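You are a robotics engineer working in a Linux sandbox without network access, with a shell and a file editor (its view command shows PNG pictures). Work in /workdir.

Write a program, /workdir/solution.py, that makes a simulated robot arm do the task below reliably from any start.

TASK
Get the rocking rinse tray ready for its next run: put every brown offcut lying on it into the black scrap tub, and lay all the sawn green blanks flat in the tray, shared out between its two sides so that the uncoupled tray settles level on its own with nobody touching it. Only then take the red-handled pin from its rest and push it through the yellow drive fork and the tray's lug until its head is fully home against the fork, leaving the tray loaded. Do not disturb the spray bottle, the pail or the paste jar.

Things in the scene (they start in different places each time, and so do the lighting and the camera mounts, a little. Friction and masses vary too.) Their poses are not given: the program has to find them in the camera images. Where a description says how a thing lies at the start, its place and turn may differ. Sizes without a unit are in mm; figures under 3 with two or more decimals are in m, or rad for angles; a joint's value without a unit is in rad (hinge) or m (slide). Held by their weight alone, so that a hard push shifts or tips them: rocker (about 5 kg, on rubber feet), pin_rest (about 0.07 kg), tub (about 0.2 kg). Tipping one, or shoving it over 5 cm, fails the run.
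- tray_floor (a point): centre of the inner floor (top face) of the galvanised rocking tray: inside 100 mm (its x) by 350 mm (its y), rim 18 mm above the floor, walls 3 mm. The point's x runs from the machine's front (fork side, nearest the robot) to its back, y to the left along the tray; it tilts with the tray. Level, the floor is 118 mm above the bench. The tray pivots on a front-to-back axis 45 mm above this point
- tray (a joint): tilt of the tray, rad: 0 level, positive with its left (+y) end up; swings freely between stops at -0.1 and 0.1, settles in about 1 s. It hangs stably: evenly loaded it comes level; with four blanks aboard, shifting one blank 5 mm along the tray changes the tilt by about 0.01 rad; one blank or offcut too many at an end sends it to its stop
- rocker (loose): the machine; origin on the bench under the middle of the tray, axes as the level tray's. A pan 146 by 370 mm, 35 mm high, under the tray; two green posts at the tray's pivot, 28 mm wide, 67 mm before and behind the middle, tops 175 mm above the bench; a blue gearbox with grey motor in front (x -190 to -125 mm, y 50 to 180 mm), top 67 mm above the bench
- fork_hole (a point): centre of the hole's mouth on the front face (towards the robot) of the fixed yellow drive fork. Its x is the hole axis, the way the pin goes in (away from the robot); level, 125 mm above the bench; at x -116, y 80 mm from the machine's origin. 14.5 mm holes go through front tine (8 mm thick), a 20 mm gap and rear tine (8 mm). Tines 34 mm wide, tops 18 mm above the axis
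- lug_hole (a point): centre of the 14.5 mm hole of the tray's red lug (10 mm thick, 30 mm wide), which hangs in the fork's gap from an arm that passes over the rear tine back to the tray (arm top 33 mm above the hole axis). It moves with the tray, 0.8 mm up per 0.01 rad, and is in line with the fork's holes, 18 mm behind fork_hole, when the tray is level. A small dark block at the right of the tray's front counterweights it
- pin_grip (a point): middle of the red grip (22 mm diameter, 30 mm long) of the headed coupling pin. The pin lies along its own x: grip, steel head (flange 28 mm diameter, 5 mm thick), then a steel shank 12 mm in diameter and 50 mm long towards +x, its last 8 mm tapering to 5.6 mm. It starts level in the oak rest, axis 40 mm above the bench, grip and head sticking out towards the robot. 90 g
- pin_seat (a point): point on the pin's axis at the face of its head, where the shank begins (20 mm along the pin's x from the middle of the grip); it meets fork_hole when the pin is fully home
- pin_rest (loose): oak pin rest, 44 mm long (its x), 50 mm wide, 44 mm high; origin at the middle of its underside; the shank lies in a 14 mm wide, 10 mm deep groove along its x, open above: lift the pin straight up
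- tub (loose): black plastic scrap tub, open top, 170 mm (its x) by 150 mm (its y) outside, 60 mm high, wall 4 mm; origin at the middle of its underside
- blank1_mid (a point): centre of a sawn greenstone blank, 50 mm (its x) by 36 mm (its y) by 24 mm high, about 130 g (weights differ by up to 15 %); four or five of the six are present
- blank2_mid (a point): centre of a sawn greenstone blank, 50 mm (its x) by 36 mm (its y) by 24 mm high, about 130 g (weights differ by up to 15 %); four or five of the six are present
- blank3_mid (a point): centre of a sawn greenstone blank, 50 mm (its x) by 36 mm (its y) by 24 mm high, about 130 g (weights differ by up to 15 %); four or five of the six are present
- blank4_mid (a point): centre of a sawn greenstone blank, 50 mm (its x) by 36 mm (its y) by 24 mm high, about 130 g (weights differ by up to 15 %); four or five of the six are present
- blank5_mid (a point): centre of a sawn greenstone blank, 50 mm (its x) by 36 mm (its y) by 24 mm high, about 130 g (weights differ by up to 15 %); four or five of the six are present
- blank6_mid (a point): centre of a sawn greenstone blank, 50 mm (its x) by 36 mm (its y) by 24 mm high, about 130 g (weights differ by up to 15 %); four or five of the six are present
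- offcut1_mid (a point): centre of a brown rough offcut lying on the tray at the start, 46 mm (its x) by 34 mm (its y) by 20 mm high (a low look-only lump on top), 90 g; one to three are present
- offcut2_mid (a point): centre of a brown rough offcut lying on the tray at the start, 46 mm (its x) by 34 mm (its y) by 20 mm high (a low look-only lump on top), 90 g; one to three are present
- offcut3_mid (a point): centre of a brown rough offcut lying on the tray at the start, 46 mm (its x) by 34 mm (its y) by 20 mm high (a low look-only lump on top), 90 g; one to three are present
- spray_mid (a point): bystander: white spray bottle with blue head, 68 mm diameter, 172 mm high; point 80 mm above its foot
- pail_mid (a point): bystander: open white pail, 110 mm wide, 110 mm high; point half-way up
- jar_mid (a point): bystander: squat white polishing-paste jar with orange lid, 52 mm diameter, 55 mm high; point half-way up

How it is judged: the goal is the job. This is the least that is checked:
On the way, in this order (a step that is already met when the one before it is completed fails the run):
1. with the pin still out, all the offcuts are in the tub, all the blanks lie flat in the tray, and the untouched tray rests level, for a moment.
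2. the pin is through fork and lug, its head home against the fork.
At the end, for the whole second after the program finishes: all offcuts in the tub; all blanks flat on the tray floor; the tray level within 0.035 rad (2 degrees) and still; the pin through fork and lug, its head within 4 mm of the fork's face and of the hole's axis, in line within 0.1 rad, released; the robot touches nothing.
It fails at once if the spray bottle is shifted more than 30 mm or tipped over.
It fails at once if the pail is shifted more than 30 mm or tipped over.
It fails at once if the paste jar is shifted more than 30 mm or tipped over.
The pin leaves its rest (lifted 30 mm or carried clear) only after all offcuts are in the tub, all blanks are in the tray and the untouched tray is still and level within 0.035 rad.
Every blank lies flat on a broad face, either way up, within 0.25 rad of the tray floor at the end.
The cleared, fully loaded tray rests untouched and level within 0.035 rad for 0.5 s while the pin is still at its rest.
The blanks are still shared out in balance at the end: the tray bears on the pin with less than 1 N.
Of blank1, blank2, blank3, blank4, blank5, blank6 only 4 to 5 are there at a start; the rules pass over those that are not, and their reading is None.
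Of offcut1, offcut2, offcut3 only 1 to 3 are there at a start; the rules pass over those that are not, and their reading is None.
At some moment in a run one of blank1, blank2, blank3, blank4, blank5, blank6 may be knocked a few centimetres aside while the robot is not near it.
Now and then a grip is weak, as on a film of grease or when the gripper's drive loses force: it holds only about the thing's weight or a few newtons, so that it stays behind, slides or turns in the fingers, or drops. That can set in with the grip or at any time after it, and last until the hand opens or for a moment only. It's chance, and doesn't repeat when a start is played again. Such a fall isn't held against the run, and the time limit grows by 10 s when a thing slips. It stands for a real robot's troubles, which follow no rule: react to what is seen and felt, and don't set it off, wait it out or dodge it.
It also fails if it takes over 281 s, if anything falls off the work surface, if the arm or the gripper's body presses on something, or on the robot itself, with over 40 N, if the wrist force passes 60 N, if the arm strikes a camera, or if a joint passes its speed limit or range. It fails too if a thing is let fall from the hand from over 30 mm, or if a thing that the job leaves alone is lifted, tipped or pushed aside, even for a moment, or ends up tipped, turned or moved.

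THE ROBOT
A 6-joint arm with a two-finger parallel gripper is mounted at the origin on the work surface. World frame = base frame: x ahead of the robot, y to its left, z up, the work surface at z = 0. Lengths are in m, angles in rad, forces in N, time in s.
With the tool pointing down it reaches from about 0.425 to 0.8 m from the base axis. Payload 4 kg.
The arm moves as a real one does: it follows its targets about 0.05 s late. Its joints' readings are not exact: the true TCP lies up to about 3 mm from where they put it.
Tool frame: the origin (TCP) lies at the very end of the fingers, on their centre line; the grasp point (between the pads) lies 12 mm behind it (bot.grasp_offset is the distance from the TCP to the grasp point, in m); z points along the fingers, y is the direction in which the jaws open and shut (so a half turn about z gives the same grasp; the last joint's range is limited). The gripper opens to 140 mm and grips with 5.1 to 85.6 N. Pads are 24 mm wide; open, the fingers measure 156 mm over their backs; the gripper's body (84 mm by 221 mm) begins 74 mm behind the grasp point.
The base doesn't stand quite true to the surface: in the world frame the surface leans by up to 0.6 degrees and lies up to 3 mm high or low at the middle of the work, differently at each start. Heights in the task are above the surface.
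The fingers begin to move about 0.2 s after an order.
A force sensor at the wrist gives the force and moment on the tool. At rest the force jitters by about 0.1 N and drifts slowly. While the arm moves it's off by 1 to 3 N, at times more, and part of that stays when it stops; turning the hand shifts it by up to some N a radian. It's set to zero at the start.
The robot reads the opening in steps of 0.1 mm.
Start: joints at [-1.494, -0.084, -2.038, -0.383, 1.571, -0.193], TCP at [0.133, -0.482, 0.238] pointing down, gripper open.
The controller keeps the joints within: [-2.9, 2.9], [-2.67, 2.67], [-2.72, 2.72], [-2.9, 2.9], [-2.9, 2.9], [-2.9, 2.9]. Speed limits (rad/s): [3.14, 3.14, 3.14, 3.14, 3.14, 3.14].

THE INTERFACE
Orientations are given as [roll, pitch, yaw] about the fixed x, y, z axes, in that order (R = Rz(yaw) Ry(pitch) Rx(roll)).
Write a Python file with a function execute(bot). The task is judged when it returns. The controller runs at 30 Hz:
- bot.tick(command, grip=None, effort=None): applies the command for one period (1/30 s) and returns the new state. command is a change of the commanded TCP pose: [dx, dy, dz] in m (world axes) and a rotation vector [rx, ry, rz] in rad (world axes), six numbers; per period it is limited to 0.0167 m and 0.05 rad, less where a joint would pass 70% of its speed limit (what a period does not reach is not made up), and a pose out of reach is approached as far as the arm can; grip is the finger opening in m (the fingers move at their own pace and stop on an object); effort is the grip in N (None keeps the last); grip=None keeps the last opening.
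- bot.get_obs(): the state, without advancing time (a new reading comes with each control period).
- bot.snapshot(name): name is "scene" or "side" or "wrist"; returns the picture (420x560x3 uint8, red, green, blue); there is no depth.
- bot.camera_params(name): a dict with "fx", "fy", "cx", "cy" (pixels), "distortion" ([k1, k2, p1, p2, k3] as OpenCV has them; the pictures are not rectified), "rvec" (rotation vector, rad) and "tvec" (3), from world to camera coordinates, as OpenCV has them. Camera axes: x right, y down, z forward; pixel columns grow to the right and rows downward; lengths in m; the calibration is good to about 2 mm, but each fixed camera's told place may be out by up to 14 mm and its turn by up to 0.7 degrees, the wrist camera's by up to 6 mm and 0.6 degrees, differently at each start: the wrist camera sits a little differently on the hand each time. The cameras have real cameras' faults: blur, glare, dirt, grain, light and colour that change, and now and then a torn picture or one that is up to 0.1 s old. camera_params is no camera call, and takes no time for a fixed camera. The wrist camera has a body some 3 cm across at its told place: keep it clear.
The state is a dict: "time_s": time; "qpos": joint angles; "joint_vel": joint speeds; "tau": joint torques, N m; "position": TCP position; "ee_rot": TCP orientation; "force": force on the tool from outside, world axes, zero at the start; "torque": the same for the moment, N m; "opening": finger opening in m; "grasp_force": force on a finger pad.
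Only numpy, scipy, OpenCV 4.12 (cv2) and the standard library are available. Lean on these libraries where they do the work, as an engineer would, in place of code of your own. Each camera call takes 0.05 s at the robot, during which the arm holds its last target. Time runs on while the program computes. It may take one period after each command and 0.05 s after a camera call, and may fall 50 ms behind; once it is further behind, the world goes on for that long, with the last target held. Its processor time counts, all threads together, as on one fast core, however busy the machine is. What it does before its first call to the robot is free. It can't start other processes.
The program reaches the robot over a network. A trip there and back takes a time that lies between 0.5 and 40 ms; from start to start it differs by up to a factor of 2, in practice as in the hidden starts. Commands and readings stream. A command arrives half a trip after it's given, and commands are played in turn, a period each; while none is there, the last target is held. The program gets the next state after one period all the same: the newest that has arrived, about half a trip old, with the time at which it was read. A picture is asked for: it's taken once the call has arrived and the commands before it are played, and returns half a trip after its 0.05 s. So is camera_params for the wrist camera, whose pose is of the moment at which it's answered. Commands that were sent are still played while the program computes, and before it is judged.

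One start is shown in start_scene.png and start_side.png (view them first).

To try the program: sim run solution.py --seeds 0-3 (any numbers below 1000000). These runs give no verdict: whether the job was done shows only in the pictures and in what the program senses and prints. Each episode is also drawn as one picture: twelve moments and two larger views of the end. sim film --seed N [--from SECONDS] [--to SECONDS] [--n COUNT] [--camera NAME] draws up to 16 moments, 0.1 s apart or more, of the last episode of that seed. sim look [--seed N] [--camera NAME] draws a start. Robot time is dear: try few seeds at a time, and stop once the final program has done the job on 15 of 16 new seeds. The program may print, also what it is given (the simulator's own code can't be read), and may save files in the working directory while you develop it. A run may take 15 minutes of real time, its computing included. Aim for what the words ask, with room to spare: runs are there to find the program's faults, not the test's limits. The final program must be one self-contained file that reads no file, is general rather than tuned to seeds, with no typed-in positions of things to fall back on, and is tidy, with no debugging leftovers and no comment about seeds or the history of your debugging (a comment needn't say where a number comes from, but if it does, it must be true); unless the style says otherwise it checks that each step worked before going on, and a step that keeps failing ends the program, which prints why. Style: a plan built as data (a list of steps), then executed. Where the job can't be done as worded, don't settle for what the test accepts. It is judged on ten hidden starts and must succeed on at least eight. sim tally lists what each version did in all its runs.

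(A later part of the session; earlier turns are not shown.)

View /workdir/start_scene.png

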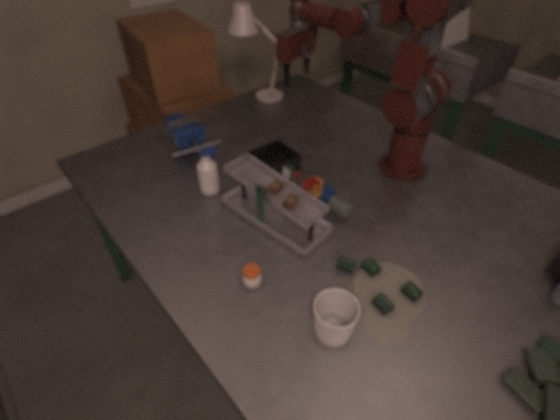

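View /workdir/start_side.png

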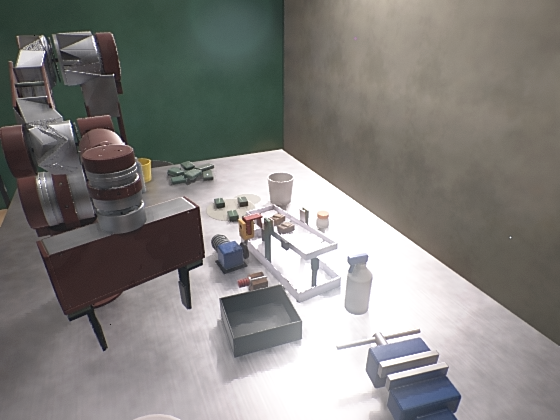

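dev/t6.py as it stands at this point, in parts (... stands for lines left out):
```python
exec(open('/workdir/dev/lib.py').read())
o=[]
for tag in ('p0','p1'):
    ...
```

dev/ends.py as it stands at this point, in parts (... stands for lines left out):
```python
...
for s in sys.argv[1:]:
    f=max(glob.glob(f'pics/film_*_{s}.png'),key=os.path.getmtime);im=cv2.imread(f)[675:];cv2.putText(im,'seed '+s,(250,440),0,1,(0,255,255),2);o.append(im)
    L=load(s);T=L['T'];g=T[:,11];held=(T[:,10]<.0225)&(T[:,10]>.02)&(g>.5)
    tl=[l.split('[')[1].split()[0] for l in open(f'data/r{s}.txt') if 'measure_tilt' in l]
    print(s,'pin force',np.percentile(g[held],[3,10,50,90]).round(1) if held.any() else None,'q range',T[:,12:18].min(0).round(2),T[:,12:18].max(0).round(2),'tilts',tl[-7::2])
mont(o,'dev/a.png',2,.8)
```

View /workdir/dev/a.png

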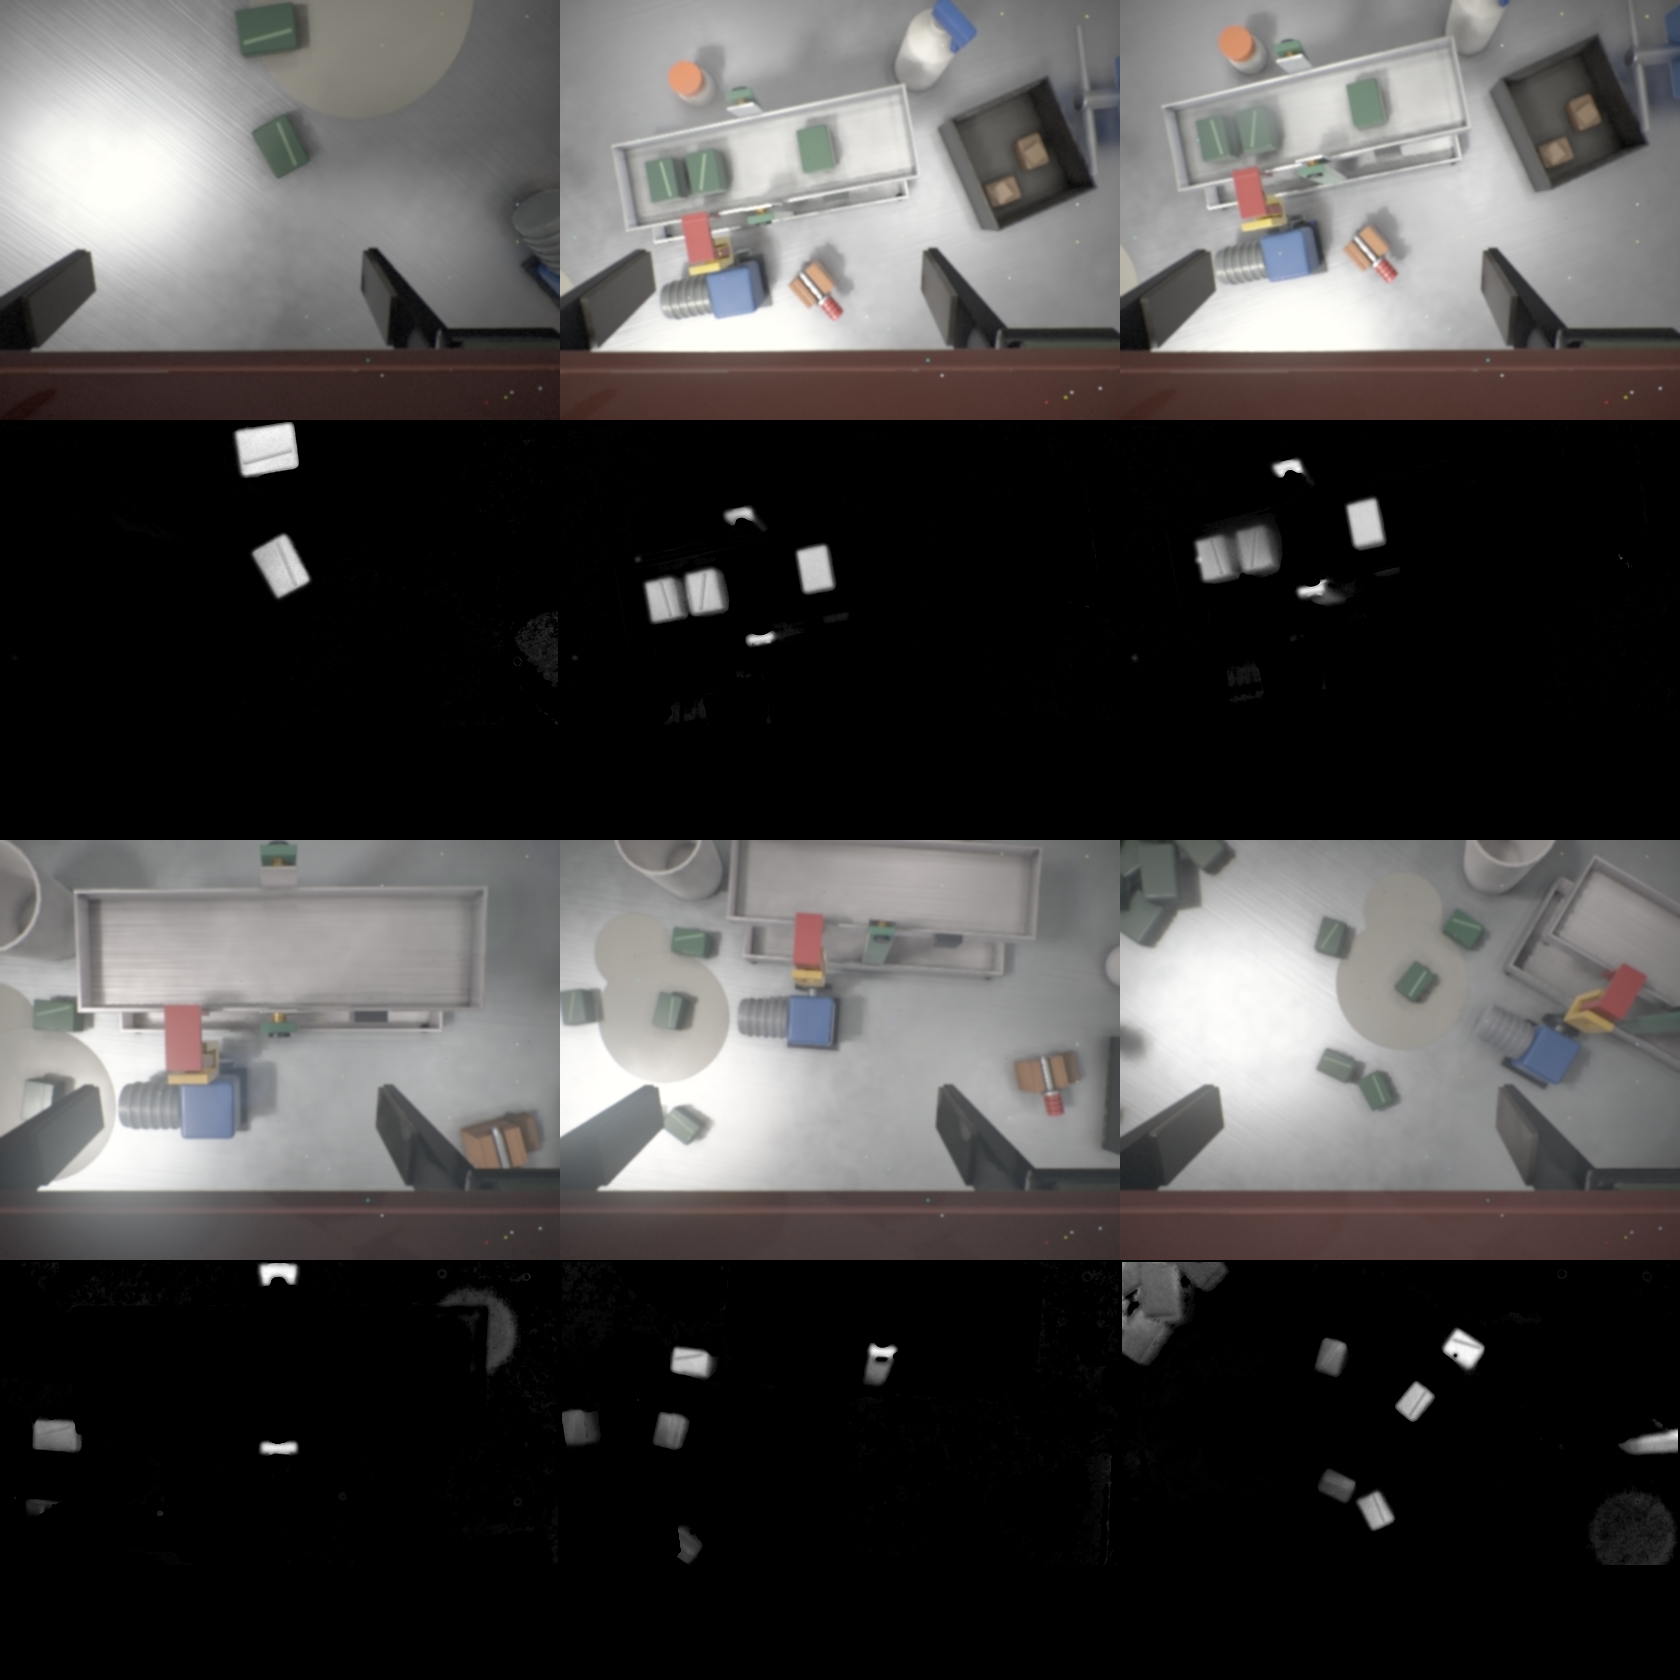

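```bash
cd /workdir; python3 - <<'E'
exec(open('dev/ed.py').read())
with F('a_model.py') as f:
    f.r("TUB = [",'PIN_REST = box((-22, 22), (-25, 25), (0, 44), "brown")\nPIN_IN_REST = frame(x=-42 * MM, z=PIN_REST_HEIGHT)\nTUB = [')
    f.r("JAR_RADIUS, JAR_HEIGHT = 26 * MM, 55 * MM\n","JAR_HEIGHT = 55 * MM\n")
    f.r("POSTURES = {  #","JAR = box((-28, 28), (-28, 28), (0, 55))\nPOSTURES = {  #")
with F('b_vision.py') as f:
    f.r('namedtuple("Block", "pose solid score"))','namedtuple("Block", "pose solid score seen_from", defaults=[0.0, None]))')
    f.r("return Block(pose, solid, 0.7 * filled * covered + 0.3 * edges)","return Block(pose, solid, (0.7 * filled * covered + 0.3 * edges) * (edges > 0.25), view.tool)")
    f.between("def block_patches","    cores =",'''def block_patches(view, colour, lookalikes):
    """Patches of a colour, each cut out halfway between its own tint and that of its surroundings."""
    tint = cv2.morphologyEx(cv2.blur(view.tint(colour), (3, 3)), cv2.MORPH_CLOSE, np.ones((3, 3), np.uint8))
    for solid, pose in lookalikes:
        outline = view.silhouette(apply(pose, solid.corners))
        cv2.polylines(cv2.fillConvexPoly(tint, outline, 0), [outline], True, 0, 4)
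''')
    f.r("peak < 0.085","peak < 0.07");f.r("peak - ground > 0.06","peak - ground > 0.055")
    f.r('''        labels = cv2.connectedComponents((tint > min((peak + ground) / 2, 0.99 * tint[row, column])).astype(np.uint8))[1]
''','''        level = min((peak + ground) / 2, 0.99 * tint[row, column])
        _, labels = cv2.connectedComponents((tint > level).astype(np.uint8))
''')
    f.between("def find_blocks","        pixels = np.argwhere(patch)",'''def find_blocks(view, kind, support_at, lookalikes=()):
    """The blanks or offcuts in a view, leaving out known things of their colour [(solid, pose)].

    support_at(view, pixel) gives the plane that a block seen there rests on, or None to pass it over.
    """
    blocks = []
    for patch in block_patches(view, POSTURES[kind][0].colour, lookalikes):
''')
    f.r("def fit_pin(",'''def fit_pin_rest(view, grip, bench):
    """The pose of the oak rest next to the pin's grip, and the support for it."""
    top = raised(bench, PIN_REST.corners[:, Z].max())
    oak = view.on_plane(np.argwhere(view.tint("brown") > 0.15)[:, ::-1], top)
    oak = oak[norm(oak - grip, axis=1) < 80 * MM]
    if not len(oak):
        return None, 0.0
    guess = frame(*grip, yaw=heading(oak.mean(0) - grip)) @ inv(PIN_IN_REST)
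    return fit_pose([view], [top_face(PIN_REST)], guess, {X: 4 * MM, Y: 4 * MM, YAW: 0.15})


def find_jar(view, bench):
    """The jar's pose, from its round orange lid, or None."""
    for patch in view.patches("orange", 0.25, 400):
        lid, length, width = view.footprint(patch, raised(bench, JAR_HEIGHT))
        _, radius = cv2.minEnclosingCircle(patch.astype(np.float32))
        if 46 * MM < width and length < 64 * MM and len(patch) > 0.85 * np.pi * radius ** 2:
            return raised(lid, -JAR_HEIGHT)
    return None


def fit_pin(''')
with F('a_model.py') as f:
    f.r('''HUES = {"red": (1, 14), "brown": (28, 17), "yellow": (50, 16), "green": (138, 45), "blue": (222, 25)}''','''HUES = {  # middle and spread, in degrees
    "red": (1, 14), "orange": (20, 16), "brown": (28, 17), "yellow": (50, 16), "green": (138, 45), "blue": (222, 25),
}''')
with F('d_job.py') as f:
    f.r('''        self.brown_things = []  # where there is brown that is no offcut: the pin's rest, the jar's lid
''','''        self.rest = self.jar = None
''')
    f.r("self.pin_spot = self.pin_hold = None\n        self.tries","self.pin_spot = self.pin_hold = None\n        self.pin_missed, self.trims = False, 0\n        self.tries")
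    f.r("def look_at_tray(self, kind, steady=0.01):","def look_at_tray(self, kind, steady=0.01, extra=0):")
    f.r('''and find the blocks of a kind on it."""''','''and find the blocks of a kind on it.

        As many blocks as before, and the extra ones, are expected: glare may hide one from the usual view.
        """''')
    f.r('''        self.on_tray[kind] = [block if block.flat else self.second_look(block, kind)
                              for block in find_blocks(view, kind, self.tray_support)]
''','''        blocks = find_blocks(view, kind, self.tray_support)
        for side in (0.1, -0.1):
            if len(blocks) < len(self.on_tray[kind]) + extra:
                view = self.look_down_on(apply(self.tray, (0, side, 0)))
                blocks += [block for block in find_blocks(view, kind, self.tray_support)
                           if view.sees(block.corners) and not nearest(blocks, origin(block.pose), 25 * MM)]
        self.on_tray[kind] = [block if block.flat else self.second_look(block, kind) for block in blocks]
''')
    f.r('''        on_post = within(view, pixel, raised(self.machine, PIVOT_HEIGHT), (80 * MM, 25 * MM))
''','');f.r(" or on_post","")
    f.r('''    def obstacles(self, but=None):
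''','''    def small_things(self):
        return [(solid, pose) for solid, pose in ((PIN_REST, self.rest), (JAR, self.jar)) if pose is not None]

    def obstacles(self, but=None):
        """Points on everything known, but for the block or solid given."""
''')
    f.r("        bodies += [([block.solid]","        bodies += [([solid], pose) for solid, pose in self.small_things() if solid is not but]\n        if self.rest is not None and self.binned < self.offcut_count:\n            bodies.append((PIN, self.rest @ PIN_IN_REST))\n        bodies += [([block.solid]")
    f.r("beside it; note the pin and the brown things in passing.","beside it; note the jar in passing.")
    f.between("            self.spot_pin(view)\n            self.brown","    def locate_blanks",'''            if self.jar is None:
                self.jar = find_jar(view, self.bench)

    def locate_pin_rest(self):
        best = 0.3
        for view in chain(self.wide_views, self.searching_views()):
            if self.spot_pin(view) is not None:
                rest, support = fit_pin_rest(view, self.pin_spot, self.bench)
                if support > best:
                    self.rest, best = rest, support
            if self.rest is not None and view not in self.wide_views[:-1]:
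                self.pin_spot = origin(self.rest @ PIN_IN_REST)
                return

    def count_offcuts(self):
        self.on_tray["offcut"] = max((find_blocks(view, "offcut", self.tray_support) for view in self.wide_views[:2]),
                                     key=len)
        self.look_at_tray("offcut", extra=int(not self.on_tray["offcut"]))
        self.offcut_count = len(self.on_tray["offcut"])

    def note_bench_blocks(self, view, kind):
        """Bring the list of blocks on the bench up to date with those that a view shows whole."""
        lookalikes = self.small_things() + [(solid, self.machine) for solid in FORK + POSTS]
        seen = [block for block in find_blocks(view, kind, self.bench_support, lookalikes) if view.sees(block.corners)]
        newcomers = [block for block in seen if not nearest(self.on_bench[kind], origin(block.pose), 25 * MM)]

        def superseded(block):
            knocked_aside = view.sees(block.corners) and nearest(newcomers, origin(block.pose), 0.1)
            return knocked_aside or nearest(seen, origin(block.pose), 25 * MM)

        self.on_bench[kind] = seen + [block for block in self.on_bench[kind] if not superseded(block)]
        if kind == "blank":
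            certain = sum(block.score > 0.75 for block in seen) + len(self.on_tray[kind])
            self.blank_count = int(np.clip(certain, self.blank_count, max(PLACES)))
        return seen

''')
    f.r('''        shift = self.vary((0.0, -0.12, 0.1))
        views = [self.look_wide(0.62, 0.45 - shift), self.look_wide(0.49, 0.7 + shift)]
        self.on_bench["blank"] = []
''','''        views = [self.look_wide(*stand) for stand in self.vary(BLANK_VIEWS)]
''')
    f.r("SWEEP = (",'''# Wide views, each as the hand's distance from the base and its bearing.
BLANK_VIEWS = (((0.62, 0.45), (0.46, 0.68)), ((0.55, 0.85), (0.48, 0.42)), ((0.46, 0.95), (0.66, 0.6)))
SWEEP = (''')
    f.between("    def next_on_bench","    def elbow_room",'''    def next_on_bench(self, kind):
        """The next block to fetch from the bench, freshly seen; searches the bench if none is known."""
        if not self.on_bench[kind] and not any(self.note_bench_blocks(view, kind) for view in self.searching_views()):
            self.look_at_tray(kind, extra=1)
            raise Setback(f"one {kind} is nowhere to be seen")
        known = max(self.on_bench[kind], key=self.elbow_room)
        spot = origin(known.pose)

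        def views():
            yield self.look_down_on(spot)
            if known.seen_from is not None:
                yield self.look_from(known.seen_from)
            yield self.look_down_on(spot, self.vary((0.12, -0.12)))

        for view in views():
            seen = self.note_bench_blocks(view, kind)
            if all(block is not known for block in self.on_bench[kind]):
                return nearest(seen, spot, np.inf)
        self.forget(known)
        raise Setback(f"the {kind} is no longer where it was seen")

''')
    f.r("max(self.binned, len(self.in_tub))",'max(self.binned, min(len(self.in_tub), self.offcut_count - len(self.on_tray["offcut"])))')
    f.r('''1.5 * MM), 0.02, 5.0)
        self.let_go()
''','''1.5 * MM), 0.02, 5.0)
        self.let_go()
        self.on_tray["blank"].append(Block(laid(frame(), after), blank.solid))
''')
    f.r('POSTURES["blank"][0], 0.0))','POSTURES["blank"][0]))')
    f.r("        way = np.sign(self.tilt)\n","        self.trims += 1\n        way = np.sign(self.tilt)\n")
    f.r("abs(self.tilt) < LEVEL_ENOUGH","abs(self.tilt) < LEVEL_ENOUGH * (1 if self.trims < 3 else 2)")
    f.between("    def take_pin","    def check_hold",'''    def take_pin(self):
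        pin = self.measure_pin()
        height = (inv(self.bench) @ pin)[Z, 3]
        obstacles, options = self.obstacles(but=PIN_REST if height > 30 * MM else None), []
        for lean, turn in product((0, -0.15, 0.15, -0.3, 0.3, -0.5, 0.5), (0, np.pi)):
            # The pads sit close behind the head, which then cannot slide back or tip far between them.
            hold = frame(x=1.5 * MM - 14 * MM * abs(lean), pitch=lean, yaw=turn) @ DOWN @ self.to_fingertips
            room = clearance(pin @ hold, PIN_OPENING, obstacles)
            if room > 1 * MM and reachable(pin @ hold):
                options.append((min(room, 6 * MM) / MM - 15 * abs(lean) + 20 * self.suits_fork(hold), hold))
        if not options:
            raise Setback("the pin lies where it cannot be gripped")
        hold = max(options, key=lambda option: option[0])[1]
        self.pick(pin, Grasp(hold, 22 * MM, PIN_OPENING), effort=60.0)
        self.pin_hold, self.pin_spot = hold, None
        if not self.in_fork(pin):
            self.arm.glide(raised(self.arm.target, 25 * MM), speed=0.06)

    def suits_fork(self, hold):
        return reachable(self.pin_at(STAND_OFF - 12 * MM) @ hold)

''')
    f.s=re.sub(r" *print\('(HELD|INS|HOME)'.*\n","",f.s)
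    f.r('''        if self.pin_hold is None:
            self.take_pin()
''','''        if self.pin_hold is None:
            if self.pin_missed and not self.tray_level():
                self.trim()
                return
            self.pin_missed = False
            self.take_pin()
''')
    f.r('''        else:
            start = STAND_OFF
''','''        elif not self.suits_fork(self.pin_hold):
            self.lay_pin_down()
            raise Setback("the pin needs a better grip")
        else:
            start = STAND_OFF
''')
    f.r('''        self.lay_pin_down()
        raise Setback("the pin missed''','''        self.pin_missed = True
        self.lay_pin_down()
        raise Setback("the pin missed''')
    f.r("self.parking_pose([frame(z=20 * MM) @ self.pin_hold], PIN_OPENING)","self.parking_pose(frame(z=20 * MM) @ self.pin_hold, PIN_OPENING, (0, np.pi / 2, -np.pi / 2))")
    f.r("def parking_pose(self, hold, opening, but=None):","def parking_pose(self, hold, opening, turns=QUARTER_TURNS, but=None):")
    f.r("@ hold for turn in QUARTER_TURNS)","@ hold for turn in turns)")
    f.r('''< 2.5 * MM
        return False
''','''< 2.5 * MM
        return False

    def tray_ready(self):
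        self.look_at_tray("blank", steady=0.002)
        return sum(blank.flat for blank in self.on_tray["blank"]) >= self.blank_count and abs(self.tilt) < 0.03
''')
    f.r('''Job.pin_home, 4),
''','''Job.pin_home, 6),
    Step("leave the tray loaded and level", Job.rise, Job.tray_ready, 2),
''')
    f.r('''    Step("count the''','''    Step("find the pin in its rest", Job.locate_pin_rest, lambda job: job.rest is not None, 1),
    Step("count the''')
with F('b_vision.py') as f:
    f.r('''    @property
    def flat(self):''','''    @property
    def corners(self):
        return apply(self.pose, self.solid.corners)

    @property
    def flat(self):''')
E
cat >> dev/rec.py <<'E'
_wrap('fit_held_pin',lambda r:(_p6(_J[0].pin_hold@inv(_J[0].arm.pose)@r[0]),r[1]))
_wrap('fit_pin_rest',lambda r:(r[0] is not None and _p6(r[0]),r[1]))
E
cat > dev/t7.py <<'E'
exec(open('/workdir/dev/lib.py').read())
import re
for s in (0,1,4,5,6,7,8,9,10,11):
    L=load(s);j=fakejob(L);j.tilt=L['views'][6]['tilt'];j.wide_views=[L['v'](i) for i in (3,4,5,0,1,2)]
    j.locate_tub();j.locate_pin_rest();print(s,p6(j.rest)[[0,1,5]],j.pin_spot,j.jar is not None and origin(j.jar),[len(find_blocks(v,'offcut',j.tray_support)) for v in j.wide_views[:3]])
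    if s==9:
        for i in (10,11,12,13,18,19): print([(origin(b.pose).round(3).tolist(),b.size[2].round(3),round(b.score,2),len(j.grasps(b))) for b in j.note_bench_blocks(L['v'](i),'offcut')])
        print([len(j.note_bench_blocks(L['v'](i),'blank')) for i in range(11,20)],len(j.on_bench['blank']))
    else:
        i=int(re.search(r'v(\d+) find_pail',open(f'data/r{s}.txt').read())[1]);print('  ',[len(j.note_bench_blocks(L['v'](k),'blank')) for k in (i-1,i,i+1)],len(j.on_bench['blank']))
E
OPENBLAS_NUM_THREADS=1 python3 dev/t7.py; cat src/*.py > solution.py; awk 'length>120{print FILENAME": "FNR}' src/*.py; wc -l solution.py; cat src/d_job.py
```

```text
0 [ 0.4638 -0.1455  0.207 ] [ 0.4227 -0.1541  0.0435] [0.813  0.0125 0.0038] [1, 1, 1]
   [2, 4, 3] 4
1 [ 0.4921 -0.1943  0.0534] [ 0.4502 -0.1965  0.0421] [ 0.7917 -0.0067 -0.0005] [3, 3, 3]
   [3, 5, 3] 5
4 [ 0.5216 -0.06   -0.2128] [ 0.4805 -0.0512  0.0455] [ 0.8022 -0.058   0.0044] [2, 2, 2]
   [3, 4, 2] 4
5 [ 0.4244 -0.2718 -0.2711] [ 0.384  -0.2606  0.0383] [0.839  0.0504 0.0011] [3, 3, 3]
   [4, 5, 2] 5
6 [ 0.3932 -0.2573 -0.724 ] [ 0.3617 -0.2295  0.0447] [0.8164 0.0433 0.0022] [1, 1, 1]
   [3, 3, 3] 3
7 [ 0.5499 -0.1387  0.3312] [ 0.5102 -0.1524  0.0395] False [2, 2, 2]
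   [3, 4, 2] 4
8 [ 0.4975 -0.2016 -0.4275] [ 0.4593 -0.1842  0.0423] [0.7908 0.0256 0.0009] [3, 3, 3]
   [3, 4, 2] 4
9 [ 0.5239 -0.238   0.3794] [ 0.4849 -0.2536  0.0427] [ 0.9025 -0.1049 -0.0007] [1, 1, 1]
[]
[([0.531, -0.286, 0.026], np.float64(0.046), np.float64(0.7), 26)]
[([0.536, -0.279, 0.019], np.float64(0.034), np.float64(0.71), 30)]
[]
[([0.54, -0.279, 0.019], np.float64(0.034), np.float64(0.72), 26)]
[([0.524, -0.285, 0.026], np.float64(0.046), np.float64(0.79), 26)]
[0, 0, 2, 5, 3, 2, 0, 0, 0] 5
10 [ 0.4521 -0.1171  0.4156] [ 0.4137 -0.1341  0.0439] [ 0.7763 -0.0329  0.0013] [2, 2, 2]
   [3, 4, 3] 4
11 [ 0.5236 -0.1458 -0.268 ] [ 0.4831 -0.1347  0.039 ] [ 0.7774  0.1267 -0.0005] [1, 1, 1]
   [4, 4, 2] 4
src/a_model.py: 117
src/a_model.py: 155
src/b_vision.py: 299
src/b_vision.py: 467
src/d_job.py: 235
src/d_job.py: 275
src/d_job.py: 423
src/d_job.py: 510
1561 solution.py
# ---------------------------------------------------------------- the job

CLEAR_HEIGHT, CARRY_HEIGHT = 0.195, 0.215  # of the fingertips, empty and loaded
LEVEL_ENOUGH = 0.007
PIN_OPENING, STAND_OFF = 42 * MM, -54 * MM
TILT_PER_METRE = 2.0  # of shifting one blank along the tray
# Where the blanks go along the tray: the lever arms of the two sides cancel. The left side is filled
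# first, which keeps that end down on its stop and out of the hand's way over the remaining blanks.
PLACES = {4: np.array([120, 66, -66, -120]) * MM, 5: np.array([125, 73, 20, -83, -135]) * MM}
QUARTER_TURNS = np.arange(4) * np.pi / 2
LEANS = (0, -0.2, 0.2, -0.35, 0.35, -0.5, 0.5, -0.7, 0.7)  # about the line between the pads
# Wide views, each as the hand's distance from the base and its bearing.
BLANK_VIEWS = (((0.62, 0.45), (0.46, 0.68)), ((0.55, 0.85), (0.48, 0.42)), ((0.46, 0.95), (0.66, 0.6)))
SWEEP = ((0.49, -0.3), (0.49, 0.15), (0.49, 0.6), (0.49, 1.0), (0.68, 0.55), (0.7, 0.0), (0.68, -0.5), (0.49, -0.8))

Grasp = namedtuple("Grasp", "hold width opening")  # hold: the tool's pose in the frame of the thing


def apart(point, other):
    return norm((point - other)[:2])


def nearest(blocks, point, limit):
    close = [block for block in blocks if apart(origin(block.pose), point) < limit]
    return min(close, key=lambda block: apart(origin(block.pose), point), default=None)


class Job:
    """What is known about the scene, and the actions and checks that the plan is made of."""

    def __init__(self, bot):
        self.bot, self.arm = bot, Arm(bot)
        self.camera = Camera(bot.camera_params("wrist"), self.arm.pose)
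        self.to_fingertips = frame(z=bot.grasp_offset)
        self.wide_views = []
        self.machine, self.tilt, self.calibrated, self.tub = None, 0.0, False, None
        self.bystanders = {}  # obstacle points by name
        self.rest = self.jar = None
        self.on_tray = {"offcut": [], "blank": []}
        self.on_bench = {"offcut": [], "blank": []}
        self.in_tub, self.binned, self.offcut_count = [], 0, 0
        self.blank_count, self.places = min(PLACES), None  # the count is of those known for certain
        self.blank_spots, self.bench_checked = [], False
        self.failed_picks, self.picked_from, self.lost_at = [], None, None
        self.pin_spot = self.pin_hold = None
        self.pin_missed, self.trims = False, 0
        self.tries = Counter()

    def vary(self, options):
        """The next of the options in turn, so that a second try is not the same as the first."""
        self.tries[options] += 1
        return options[(self.tries[options] - 1) % len(options)]

    # ------------------------------------------------------------ looking

    def look(self, margin=5 * MM):
        pictures = [self.bot.snapshot("wrist") for _ in range(3)]
        self.arm.wait(PERIOD)
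        return View(self.camera, np.sort(pictures, axis=0)[1], self.arm.pose, self.arm.opening, margin)

    def look_at(self, point, distance, yaw=None, lean=0.0):
        """A view with the point above the fingers in the picture, leaning as nearly as asked as reach allows."""
        for change in (0, -0.1, 0.1, -0.2, 0.2, -0.3, 0.3, -0.45):
            turned = frame(yaw=heading(point) if yaw is None else yaw, pitch=-lean - change) @ DOWN
            tool = frame(*point - apply(turned @ self.camera.mount, distance * np.array([0, -0.17, 1]))) @ turned
            if reachable(tool):
                return self.look_from(tool)
        raise Setback("the camera cannot be brought there")

    def look_from(self, tool):
        open_above = np.inf if self.arm.held_width else CLEAR_HEIGHT - 20 * MM
        self.arm.travel(raised(tool, max(0.0, CLEAR_HEIGHT - tool[Z, 3])), CLEAR_HEIGHT, open_above)
        return self.look()

    def look_down_on(self, point, aside=0.0):
        """A view from about overhead, as close as the hand can get while it stays above everything."""
        return self.look_at(apply(frame(*point, yaw=heading(point)), (0, aside, 0)), 0.375 - point[Z], heading(point))

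    def look_wide(self, radius, azimuth):
        return self.look_from(frame(yaw=azimuth) @ frame(x=radius, z=0.38, pitch=-0.26) @ DOWN)

    def searching_views(self):
        """Views of the place where something was last lost, and then of the whole bench."""
        if self.lost_at is not None:
            spot, self.lost_at = self.lost_at, None
            yield self.look_wide(np.clip(norm(spot[:2]) - 0.1, 0.47, 0.66), heading(spot))
        for _ in SWEEP:
            yield self.look_wide(*self.vary(SWEEP))

    def tray_view(self):
        """From a little in front, because from overhead the pan's edges fall on the tray's."""
        return self.look_at(apply(self.machine, (-30 * MM, 0, 138 * MM)), 0.33, heading(self.machine[:, X]), 0.2)

    def look_at_tray(self, kind, steady=0.01, extra=0):
        """Measure the tray's tilt once it has stopped swinging, and find the blocks of a kind on it.

        As many blocks as before, and the extra ones, are expected: glare may hide one from the usual view.
        """
        view, tilts = self.tray_view(), []
        for _ in range(8):
            tilt, support = measure_tilt(view, self.machine)
            tilts += [np.clip(tilt, -TILT_STOP, TILT_STOP)] if support > 0.25 else []
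            if len(tilts) > 1 and abs(tilts[-1] - tilts[-2]) < steady:
                break
            view = self.look()
        else:
            raise Setback("the tray cannot be seen at rest")
        self.tilt = np.mean(tilts[-2:])
        blocks = find_blocks(view, kind, self.tray_support)
        for side in (0.1, -0.1):
            if len(blocks) < len(self.on_tray[kind]) + extra:
                view = self.look_down_on(apply(self.tray, (0, side, 0)))
                blocks += [block for block in find_blocks(view, kind, self.tray_support)
                           if view.sees(block.corners) and not nearest(blocks, origin(block.pose), 25 * MM)]
        self.on_tray[kind] = [block if block.flat else self.second_look(block, kind) for block in blocks]

    def second_look(self, block, kind):
        """A block on the tray seen afresh from overhead, where its postures cannot be confused."""
        spot = origin(block.pose)
        seen = find_blocks(self.look_down_on(spot), kind, self.tray_support)
        return nearest(seen, spot, 25 * MM) or block

    @property
    def tray(self):
        return tray_pose(self.machine, self.tilt)

    @property
    def bench(self):
        """The plane of the bench, with its axes along the world's."""
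        return self.machine @ frame(yaw=-heading(self.machine[:, X]))

    def tray_support(self, view, pixel):
        return self.tray if within(view, pixel, self.tray @ frame(z=15 * MM), TRAY_HALF - 3 * MM) else None

    def tub_support(self, view, pixel):
        return raised(self.tub, TUB_FLOOR) if within(view, pixel, raised(self.tub, 20 * MM), TUB_HALF) else None

    def bench_support(self, view, pixel):
        point = view.on_plane(pixel, self.bench)
        hidden = within(view, pixel, self.tray @ frame(z=18 * MM), TRAY_HALF + 3 * MM)
        on_machine = within(view, pixel, raised(self.machine, 35 * MM), (73 * MM, 185 * MM))
        if hidden or on_machine or self.tub_support(view, pixel) is not None or norm(point[:2]) > 0.78:
            return None
        return self.bench

    def small_things(self):
        return [(solid, pose) for solid, pose in ((PIN_REST, self.rest), (JAR, self.jar)) if pose is not None]

    def obstacles(self, but=None):
        """Points on everything known, but for the block or solid given."""
        blocks = [*self.in_tub, *chain(*self.on_tray.values(), *self.on_bench.values())]
        bodies = machine_bodies(self.machine, self.tilt) + [(TUB, self.tub)]
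        bodies += [([solid], pose) for solid, pose in self.small_things() if solid is not but]
        if self.rest is not None and self.binned < self.offcut_count:
            bodies.append((PIN, self.rest @ PIN_IN_REST))
        bodies += [([block.solid], block.pose) for block in blocks if block is not but]
        return np.vstack([outline_points(*body) for body in bodies] + list(self.bystanders.values()))

    # ------------------------------------------------------------ getting to know the scene

    def survey(self):
        """Wide views of the right and the middle of the bench, and a first fix on the machine."""
        shift = self.vary((0.0, 0.15, -0.15))
        self.wide_views = [self.look_wide(0.49, -0.7), self.look_wide(0.65, -0.45), self.look_wide(0.56, shift)]
        machine, tilt, support = find_machine(self.wide_views[-1])
        if support > 0.3:
            self.machine, self.tilt = machine, tilt

    def calibrate(self):
        """View the machine with the hand turned different ways, which shows up errors in the camera's mount."""
        views = self.wide_views[-1:]
        for ahead, distance, turn, lean in ((-30 * MM, 0.36, -1.0, 0.2), (-60 * MM, 0.33, -2.2, -0.1)):
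            point = apply(self.machine, (ahead, 0, 138 * MM))
            views.append(self.look_at(point, distance, heading(point) + turn, lean))
        views.append(self.tray_view())
        self.machine, self.tilt, support = fit_mount(views, self.machine, self.tilt)
        self.calibrated = support > 0.35
        self.wide_views = views[1:] + self.wide_views

    def locate_tub(self):
        """Find the tub and the spray bottle beside it; note the jar in passing."""
        extra = self.vary((None, (0.52, -0.9), (0.6, -0.6)))
        views = [self.look_wide(*extra)] if extra else self.wide_views[-3:-1]
        tub, score = max((find_tub(view, self.bench) for view in views), key=lambda found: found[1])
        if score > 0.45:
            self.tub = tub
        for view in self.wide_views + views:
            for name, points in find_blue_things(view, self.machine):
                self.bystanders[name] = points
            if self.jar is None:
                self.jar = find_jar(view, self.bench)

    def locate_pin_rest(self):
        best = 0.3
        for view in chain(self.wide_views, self.searching_views()):
            if self.spot_pin(view) is not None:
                rest, support = fit_pin_rest(view, self.pin_spot, self.bench)
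                if support > best:
                    self.rest, best = rest, support
            if self.rest is not None and view not in self.wide_views[:-1]:
                self.pin_spot = origin(self.rest @ PIN_IN_REST)
                return

    def count_offcuts(self):
        self.on_tray["offcut"] = max((find_blocks(view, "offcut", self.tray_support) for view in self.wide_views[:2]),
                                     key=len)
        self.look_at_tray("offcut", extra=int(not self.on_tray["offcut"]))
        self.offcut_count = len(self.on_tray["offcut"])

    def note_bench_blocks(self, view, kind):
        """Bring the list of blocks on the bench up to date with those that a view shows whole."""
        lookalikes = self.small_things() + [(solid, self.machine) for solid in FORK + POSTS]
        seen = [block for block in find_blocks(view, kind, self.bench_support, lookalikes) if view.sees(block.corners)]
        newcomers = [block for block in seen if not nearest(self.on_bench[kind], origin(block.pose), 25 * MM)]

        def superseded(block):
            knocked_aside = view.sees(block.corners) and nearest(newcomers, origin(block.pose), 0.1)
            return knocked_aside or nearest(seen, origin(block.pose), 25 * MM)

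        self.on_bench[kind] = seen + [block for block in self.on_bench[kind] if not superseded(block)]
        if kind == "blank":
            certain = sum(block.score > 0.75 for block in seen) + len(self.on_tray[kind])
            self.blank_count = int(np.clip(certain, self.blank_count, max(PLACES)))
        return seen

    def locate_blanks(self):
        """Look the bench over from two places, as glare can hide a blank from one."""
        views = [self.look_wide(*stand) for stand in self.vary(BLANK_VIEWS)]
        for view in views:
            self.note_bench_blocks(view, "blank")
        rim, score = max((find_pail(view, self.bench) for view in views), key=lambda found: found[1])
        if score > 0.52:
            self.bystanders.setdefault("pail", column_points(rim, PAIL_RADIUS + 5 * MM))
        self.blank_spots += [origin(blank.pose) for blank in self.on_bench["blank"]]
        self.places = PLACES.get(min(len(self.on_bench["blank"]) + len(self.on_tray["blank"]), max(PLACES)), self.places)

    # ------------------------------------------------------------ handling blocks

    def grasps(self, block, turns=QUARTER_TURNS):
        """The ways to grip a block that the hand has room for, each with its merit, best first."""
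        obstacles, options = self.obstacles(but=block), []
        for turn, lean, height in product(turns, LEANS, (0, 6 * MM)):
            width = block.size[:2] @ np.abs([np.sin(turn), np.cos(turn)])
            lowest = max(block.size[Z] - 10 * MM, 16 * MM + 7 * MM * abs(lean)) - block.size[Z] / 2
            hold = frame(z=lowest + height, pitch=lean, yaw=turn) @ DOWN @ self.to_fingertips
            tool = block.pose @ hold
            if not reachable(tool):
                continue
            failures = sum(apart(origin(tool), origin(other)) < 15 * MM and tool[:, Z] @ other[:, Z] > 0.97
                           and abs(tool[:, Y] @ other[:, Y]) > 0.97 for other in self.failed_picks)
            for play in (20 * MM, 9 * MM):
< truncated lines 287-466 >
..., self.on_tray["blank"]))
        free_tilt = self.tilt if abs(self.tilt) < 0.9 * TILT_STOP else -TILT_PER_METRE * load
        return np.clip(free_tilt - TILT_PER_METRE * added, -TILT_STOP, TILT_STOP)

    def load_blank(self):
        strays = self.stray_blanks()
        blank = max(strays, key=self.elbow_room) if strays else self.next_on_bench("blank")
        grasps = [option for option in self.grasps(blank) if option[0].width > 30 * MM]
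        if not grasps or self.overhung(blank):
            self.pull_clear(blank)
        elif blank.flat:
            self.lay_in_tray(blank, grasps, from_tray=bool(strays))
        else:
            self.topple(blank, grasps)

    def lay_in_tray(self, blank, grasps, from_tray):
        others = [self.along_tray(other) for other in self.on_tray["blank"] if other is not blank]
        places = max(self.places, PLACES[self.blank_count], key=len)
        place = max(places, key=lambda y: min([abs(y - other) for other in others] + [40 * MM]))
        lever = self.along_tray(blank) if from_tray else 0.0
        before, after = self.expected_tilt(-lever) if from_tray else self.tilt, self.expected_tilt(place - lever)
        obstacles = self.obstacles(but=blank)

        def laid(hold, tilt, gap=0.0):
            return tray_pose(self.machine, tilt) @ frame(y=place, z=blank.size[Z] / 2 + gap) @ hold

        options = []
        for (grasp, merit), turn in product(grasps[:12], (0, np.pi)):
            hold = frame(yaw=turn) @ grasp.hold
            tool = laid(hold, self.tilt)
            if reachable(tool):
                room = min(clearance(tool, grasp.width + 8 * MM, obstacles), 5 * MM)
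                swing = abs(coordinates(tool)[YAW] - coordinates(blank.pose @ grasp.hold)[YAW])
                options.append((merit + 2 * room / MM - 20 * (room < 1 * MM) - swing - wrist_turn(tool), grasp, hold))
        if not options:
            raise Setback("no grip on the blank can be brought to the tray")
        _, grasp, hold = max(options, key=lambda option: option[0])
        self.pick(blank.pose, grasp)
        self.forget(blank)
        # The blank takes the tray down with it, so that nothing drops when the fingers open.
        if not self.lower_to(laid(hold, before, 3 * MM)):
            self.arm.feel(laid(hold, after, 1.5 * MM), 0.02, 5.0)
        self.let_go()
        self.on_tray["blank"].append(Block(laid(frame(), after), blank.solid))

    def topple(self, blank, grasps):
        """Lay a standing blank flat: set it on the bench leaning well past its balance, and let it go."""
        tip = 1.0
        landing = (blank.size[Z] * np.cos(tip) + blank.size[Y] * np.sin(tip)) / 2 + 3 * MM
        grasp = max(grasps, key=lambda option: option[1] - 40 * abs(np.arccos(-option[0].hold[Z, Z]) - tip / 2))[0]
        hold = min((frame(z=landing, roll=roll) @ grasp.hold for roll in (tip, -tip)), key=lambda hold: hold[Z, Z])
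        place, tool = self.parking_pose(hold, grasp.opening, but=blank)
        self.pick(blank.pose, grasp)
        self.forget(blank)
        self.lower_to(tool)
        self.let_go()
        self.on_bench["blank"].append(Block(raised(place, 12 * MM), POSTURES["blank"][0]))

    def blanks_loaded(self):
        self.look_at_tray("blank")
        loaded = len(self.on_tray["blank"])
        if self.stray_blanks() or loaded < self.blank_count:
            return False
        if loaded < max(PLACES) and not self.on_bench["blank"] and not self.bench_checked:
            self.bench_checked = True
            self.locate_blanks()
        return loaded == max(PLACES) or not self.on_bench["blank"]

    def trim(self):
        """Slide the blank with the most room towards the high end, by as much as the tilt calls for."""
        self.trims += 1
        way = np.sign(self.tilt)
        blanks = sorted(self.on_tray["blank"], key=lambda blank: way * self.along_tray(blank))
        places = np.array([way * self.along_tray(blank) for blank in blanks])
        limits = np.append(places[1:] - 41 * MM, TRAY_HALF[Y] - 23 * MM)
        limits = np.where(places < 0, np.minimum(limits, -19 * MM), limits)  # each stays on its own side
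        chosen = (limits - places).argmax()
        shift = way * min(abs(self.tilt) / TILT_PER_METRE, (limits - places)[chosen])
        blank = blanks[chosen]
        across = [grasp for grasp, _ in self.grasps(blank) if abs((blank.pose @ grasp.hold)[:, Y] @ self.tray[:, X]) > 0.7]
        if not across:
            raise Setback("there is no room for the fingers")
        self.pick(blank.pose, across[0])
        moved = tray_pose(self.machine, self.tilt - TILT_PER_METRE * shift) @ frame(y=shift) @ inv(self.tray)
        self.arm.feel(moved @ self.arm.target, 0.03, 6.0)
        self.let_go()

    def tray_level(self):
        self.look_at_tray("blank", steady=0.002)
        blanks = self.on_tray["blank"]
        if len(blanks) < self.blank_count or not all(blank.flat for blank in blanks):
            raise Setback("not all the blanks are seen lying flat in the tray")
        return abs(self.tilt) < LEVEL_ENOUGH * (1 if self.trims < 3 else 2)

    # ------------------------------------------------------------ the pin

    def grip_patches(self, view):
        """The red patches of a view other than the tray's lug."""
        lug = view.silhouette(apply(self.tray, np.vstack([part.corners for part in LUG])))
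        return [patch for patch in view.patches("red", 0.2, 120)
                if cv2.pointPolygonTest(lug, tuple(patch.mean(0)), True) < -4]

    def spot_pin(self, view):
        plane = raised(self.bench, PIN_REST_HEIGHT)
        for patch in self.grip_patches(view):
            pose, length, _ = view.footprint(patch, plane)
            if 15 * MM < length < 55 * MM and norm(origin(pose)[:2]) > 0.25:
                self.pin_spot = origin(pose)
                return patch
        return None

    def measure_pin(self):
        """The pin's pose, from views to either side of it."""
        if self.pin_spot is None and all(self.spot_pin(view) is None for view in self.searching_views()):
            raise Setback("the pin is nowhere to be seen")
        spot, self.pin_spot = self.pin_spot, None
        sightings = []
        for aside in (0.09, -0.09, 0.0, -0.17, 0.17):
            view = self.look_down_on(spot, aside)
            patch = self.spot_pin(view)
            sightings += [] if patch is None else [(view, patch)]
            if len(sightings) > 1:
                pin, support = fit_pin(*zip(*sightings[-2:]), self.bench)
                if support > 0.3:
                    return pin
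        self.pin_spot = None
        raise Setback("the pin cannot be made out")

    def pin_at(self, depth):
        """The pin's pose on the fork's axis, with its head the given distance past the fork's face."""
        return self.machine @ FORK_HOLE @ frame(x=depth - PIN_SEAT)

    def in_fork(self, pin):
        tip = apply(inv(self.machine @ FORK_HOLE) @ pin, (PIN_TIP, 0, 0))
        return tip[X] > 5 * MM and norm(tip[1:]) < 12 * MM

    def take_pin(self):
        pin = self.measure_pin()
        height = (inv(self.bench) @ pin)[Z, 3]
        obstacles, options = self.obstacles(but=PIN_REST if height > 30 * MM else None), []
        for lean, turn in product((0, -0.15, 0.15, -0.3, 0.3, -0.5, 0.5), (0, np.pi)):
            # The pads sit close behind the head, which then cannot slide back or tip far between them.
            hold = frame(x=1.5 * MM - 14 * MM * abs(lean), pitch=lean, yaw=turn) @ DOWN @ self.to_fingertips
            room = clearance(pin @ hold, PIN_OPENING, obstacles)
            if room > 1 * MM and reachable(pin @ hold):
                options.append((min(room, 6 * MM) / MM - 15 * abs(lean) + 20 * self.suits_fork(hold), hold))
        if not options:
            raise Setback("the pin lies where it cannot be gripped")
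        hold = max(options, key=lambda option: option[0])[1]
        self.pick(pin, Grasp(hold, 22 * MM, PIN_OPENING), effort=60.0)
        self.pin_hold, self.pin_spot = hold, None
        if not self.in_fork(pin):
            self.arm.glide(raised(self.arm.target, 25 * MM), speed=0.06)

    def suits_fork(self, hold):
        return reachable(self.pin_at(STAND_OFF - 12 * MM) @ hold)

    def check_hold(self):
        """See how the pin sits in the fingers; if it has turned or slid, move the hand to make up for that."""
        expected = self.arm.pose @ inv(self.pin_hold)
        pin, support = fit_held_pin(self.look(margin=-3.5 * MM), expected)
        shift = inv(expected) @ pin
        if support > 0.25 and norm(apply(shift, (PIN_TIP, 0, 0))[1:]) > 1 * MM:
            self.pin_hold = inv(shift) @ self.pin_hold
            if not reachable(expected @ self.pin_hold):
                self.lay_pin_down()
                raise Setback("the pin turned in the fingers")
            self.arm.glide(expected @ self.pin_hold)
            self.arm.settle()

    def push_pin(self, depth):
        """Advance the pin from a depth until it stalls, yielding to side forces; gives the depth reached."""
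        at_rest, give, stalled = self.arm.wait(0.2), np.zeros(2), 0
        for _ in range(round(9 / PERIOD)):
            force = (self.arm.force - at_rest) @ self.machine[:3, :3]
            pressure = force[1:] - np.clip(force[1:], -2, 2)
            give = np.clip(give + np.clip(0.03 * MM * pressure, -0.2 * MM, 0.2 * MM), -5 * MM, 5 * MM)
            pace = 0.02 if -41 * MM < depth < -4 * MM else 0.008
            depth += pace * PERIOD * np.clip(1 + force[X] / 10, -1, 1)
            stalled = stalled + 1 if force[X] < -6 else max(stalled - 1, 0)
            self.arm.step(self.pin_at(depth) @ frame(0, *give) @ self.pin_hold)
            if stalled > (6 if depth > -3 * MM else 30) or depth > 8 * MM:
                break
        return (inv(self.pin_at(0)) @ self.arm.pose @ inv(self.pin_hold))[X, 3], stalled > 0

    def back_off(self, distance):
        self.arm.glide(frame(*-distance * self.machine[:3, X]) @ self.arm.target, speed=0.08)

    def insert_pin(self):
        if self.pin_hold is None:
            if self.pin_missed and not self.tray_level():
                self.trim()
                return
            self.pin_missed = False
            self.take_pin()
        pin = self.arm.pose @ inv(self.pin_hold)
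        if self.in_fork(pin):
            start = (inv(self.pin_at(0)) @ pin)[X, 3]
            self.arm.glide(self.pin_at(start) @ self.pin_hold)
        elif not self.suits_fork(self.pin_hold):
            self.lay_pin_down()
            raise Setback("the pin needs a better grip")
        else:
            start = STAND_OFF
            self.arm.travel(self.pin_at(start - 12 * MM) @ self.pin_hold, CARRY_HEIGHT)
            self.check_hold()
            self.arm.feel(self.pin_at(start) @ self.pin_hold, 0.02, 5.0)
        reached, stalled = self.push_pin(start)
        if stalled and reached > -20 * MM:
            self.arm.open(PIN_OPENING)
            self.back_off(8 * MM)
            self.picked_from = self.pin_hold = None
            return
        self.back_off(reached - STAND_OFF + 12 * MM)
        self.pin_missed = True
        self.lay_pin_down()
        raise Setback("the pin missed the hole")

    def lay_pin_down(self):
        """Put the pin on the bench, to grip it afresh."""
        place, tool = self.parking_pose(frame(z=20 * MM) @ self.pin_hold, PIN_OPENING, (0, np.pi / 2, -np.pi / 2))
        self.arm.travel(raised(tool, 70 * MM), CARRY_HEIGHT + 40 * MM)
        self.arm.effort = 10.0  # lets a pin that hangs askew turn level as it lands
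        self.arm.feel(tool, 0.03, 8.0)
        self.pin_spot = origin(place)
        self.let_go()

    def pin_home(self):
        if self.pin_hold is not None:
            return False
        home = self.pin_at(0)
        view = self.look_at(origin(home), 0.25, heading(home[:, X]))
        for patch in self.grip_patches(view):
            short = -apply(inv(home), view.on_plane(patch.mean(0), home))
            if abs(short[Y]) < 8 * MM and -10 * MM < short[X] < 50 * MM:
                pin, support = fit_pose([view], PIN[:1], self.pin_at(-short[X]), {X: 3 * MM, Y: 2 * MM, YAW: 0.05})
                self.pin_spot = origin(pin)
                return support > 0.3 and norm(origin(inv(home) @ pin)) < 2.5 * MM
        return False

    def tray_ready(self):
        self.look_at_tray("blank", steady=0.002)
        return sum(blank.flat for blank in self.on_tray["blank"]) >= self.blank_count and abs(self.tilt) < 0.03


# ---------------------------------------------------------------- the plan

Step = namedtuple("Step", "name action done tries check_first", defaults=[False])

PLAN = [  # each action is repeated until its check holds, at most `tries` times
    Step("find the machine", Job.survey, lambda job: job.machine is not None, 3),
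    Step("calibrate the wrist camera", Job.calibrate, lambda job: job.calibrated, 2),
    Step("find the tub", Job.locate_tub, lambda job: job.tub is not None and "spray" in job.bystanders, 3),
    Step("find the pin in its rest", Job.locate_pin_rest, lambda job: job.rest is not None, 1),
    Step("count the offcuts", Job.count_offcuts, lambda job: job.offcut_count > 0, 3),
    Step("put the offcuts in the tub", Job.bin_offcut, Job.offcuts_binned, 8),
    Step("take the level from the empty tray", Job.set_level, lambda job: job.tilt == 0, 2),
    Step("find the blanks", Job.locate_blanks, lambda job: job.places is not None and "pail" in job.bystanders, 3),
    Step("lay the blanks in the tray", Job.load_blank, Job.blanks_loaded, 12),
    Step("balance the tray", Job.trim, Job.tray_level, 7, check_first=True),
    Step("take the pin", Job.take_pin, lambda job: job.pin_hold is not None, 3),
    Step("push the pin home", Job.insert_pin, Job.pin_home, 6),
    Step("leave the tray loaded and level", Job.rise, Job.tray_ready, 2),
]


def attempt(part, job, step, setbacks):
    """Run a step's action or check; after a setback, report it and make the arm safe."""
    for call in (part, Job.make_safe, Job.make_safe):
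        try:
            return call(job)
        except Setback as setback:
            setbacks.append(str(setback))
            print(f"{job.arm.state['time_s']:5.1f} s  {step.name}: {setback}")
    return None


def carry_out(step, job):
    """Work at one step; gives None once it is done, or else the reason why it is not."""
    setbacks = ["its check never held"]
    if step.check_first and attempt(step.done, job, step, setbacks):
        return None
    for _ in range(step.tries):
        attempt(step.action, job, step, setbacks)
        if attempt(step.done, job, step, setbacks):
            return None
    return setbacks[-1]


def execute(bot):
    cv2.setNumThreads(1)
    job = Job(bot)
    for step in PLAN:
        reason = carry_out(step, job)
        if reason:
            print(f"Stopped: could not {step.name}: {reason}.")
            return
        print(f"{job.arm.state['time_s']:5.1f} s  {step.name}: done")
```

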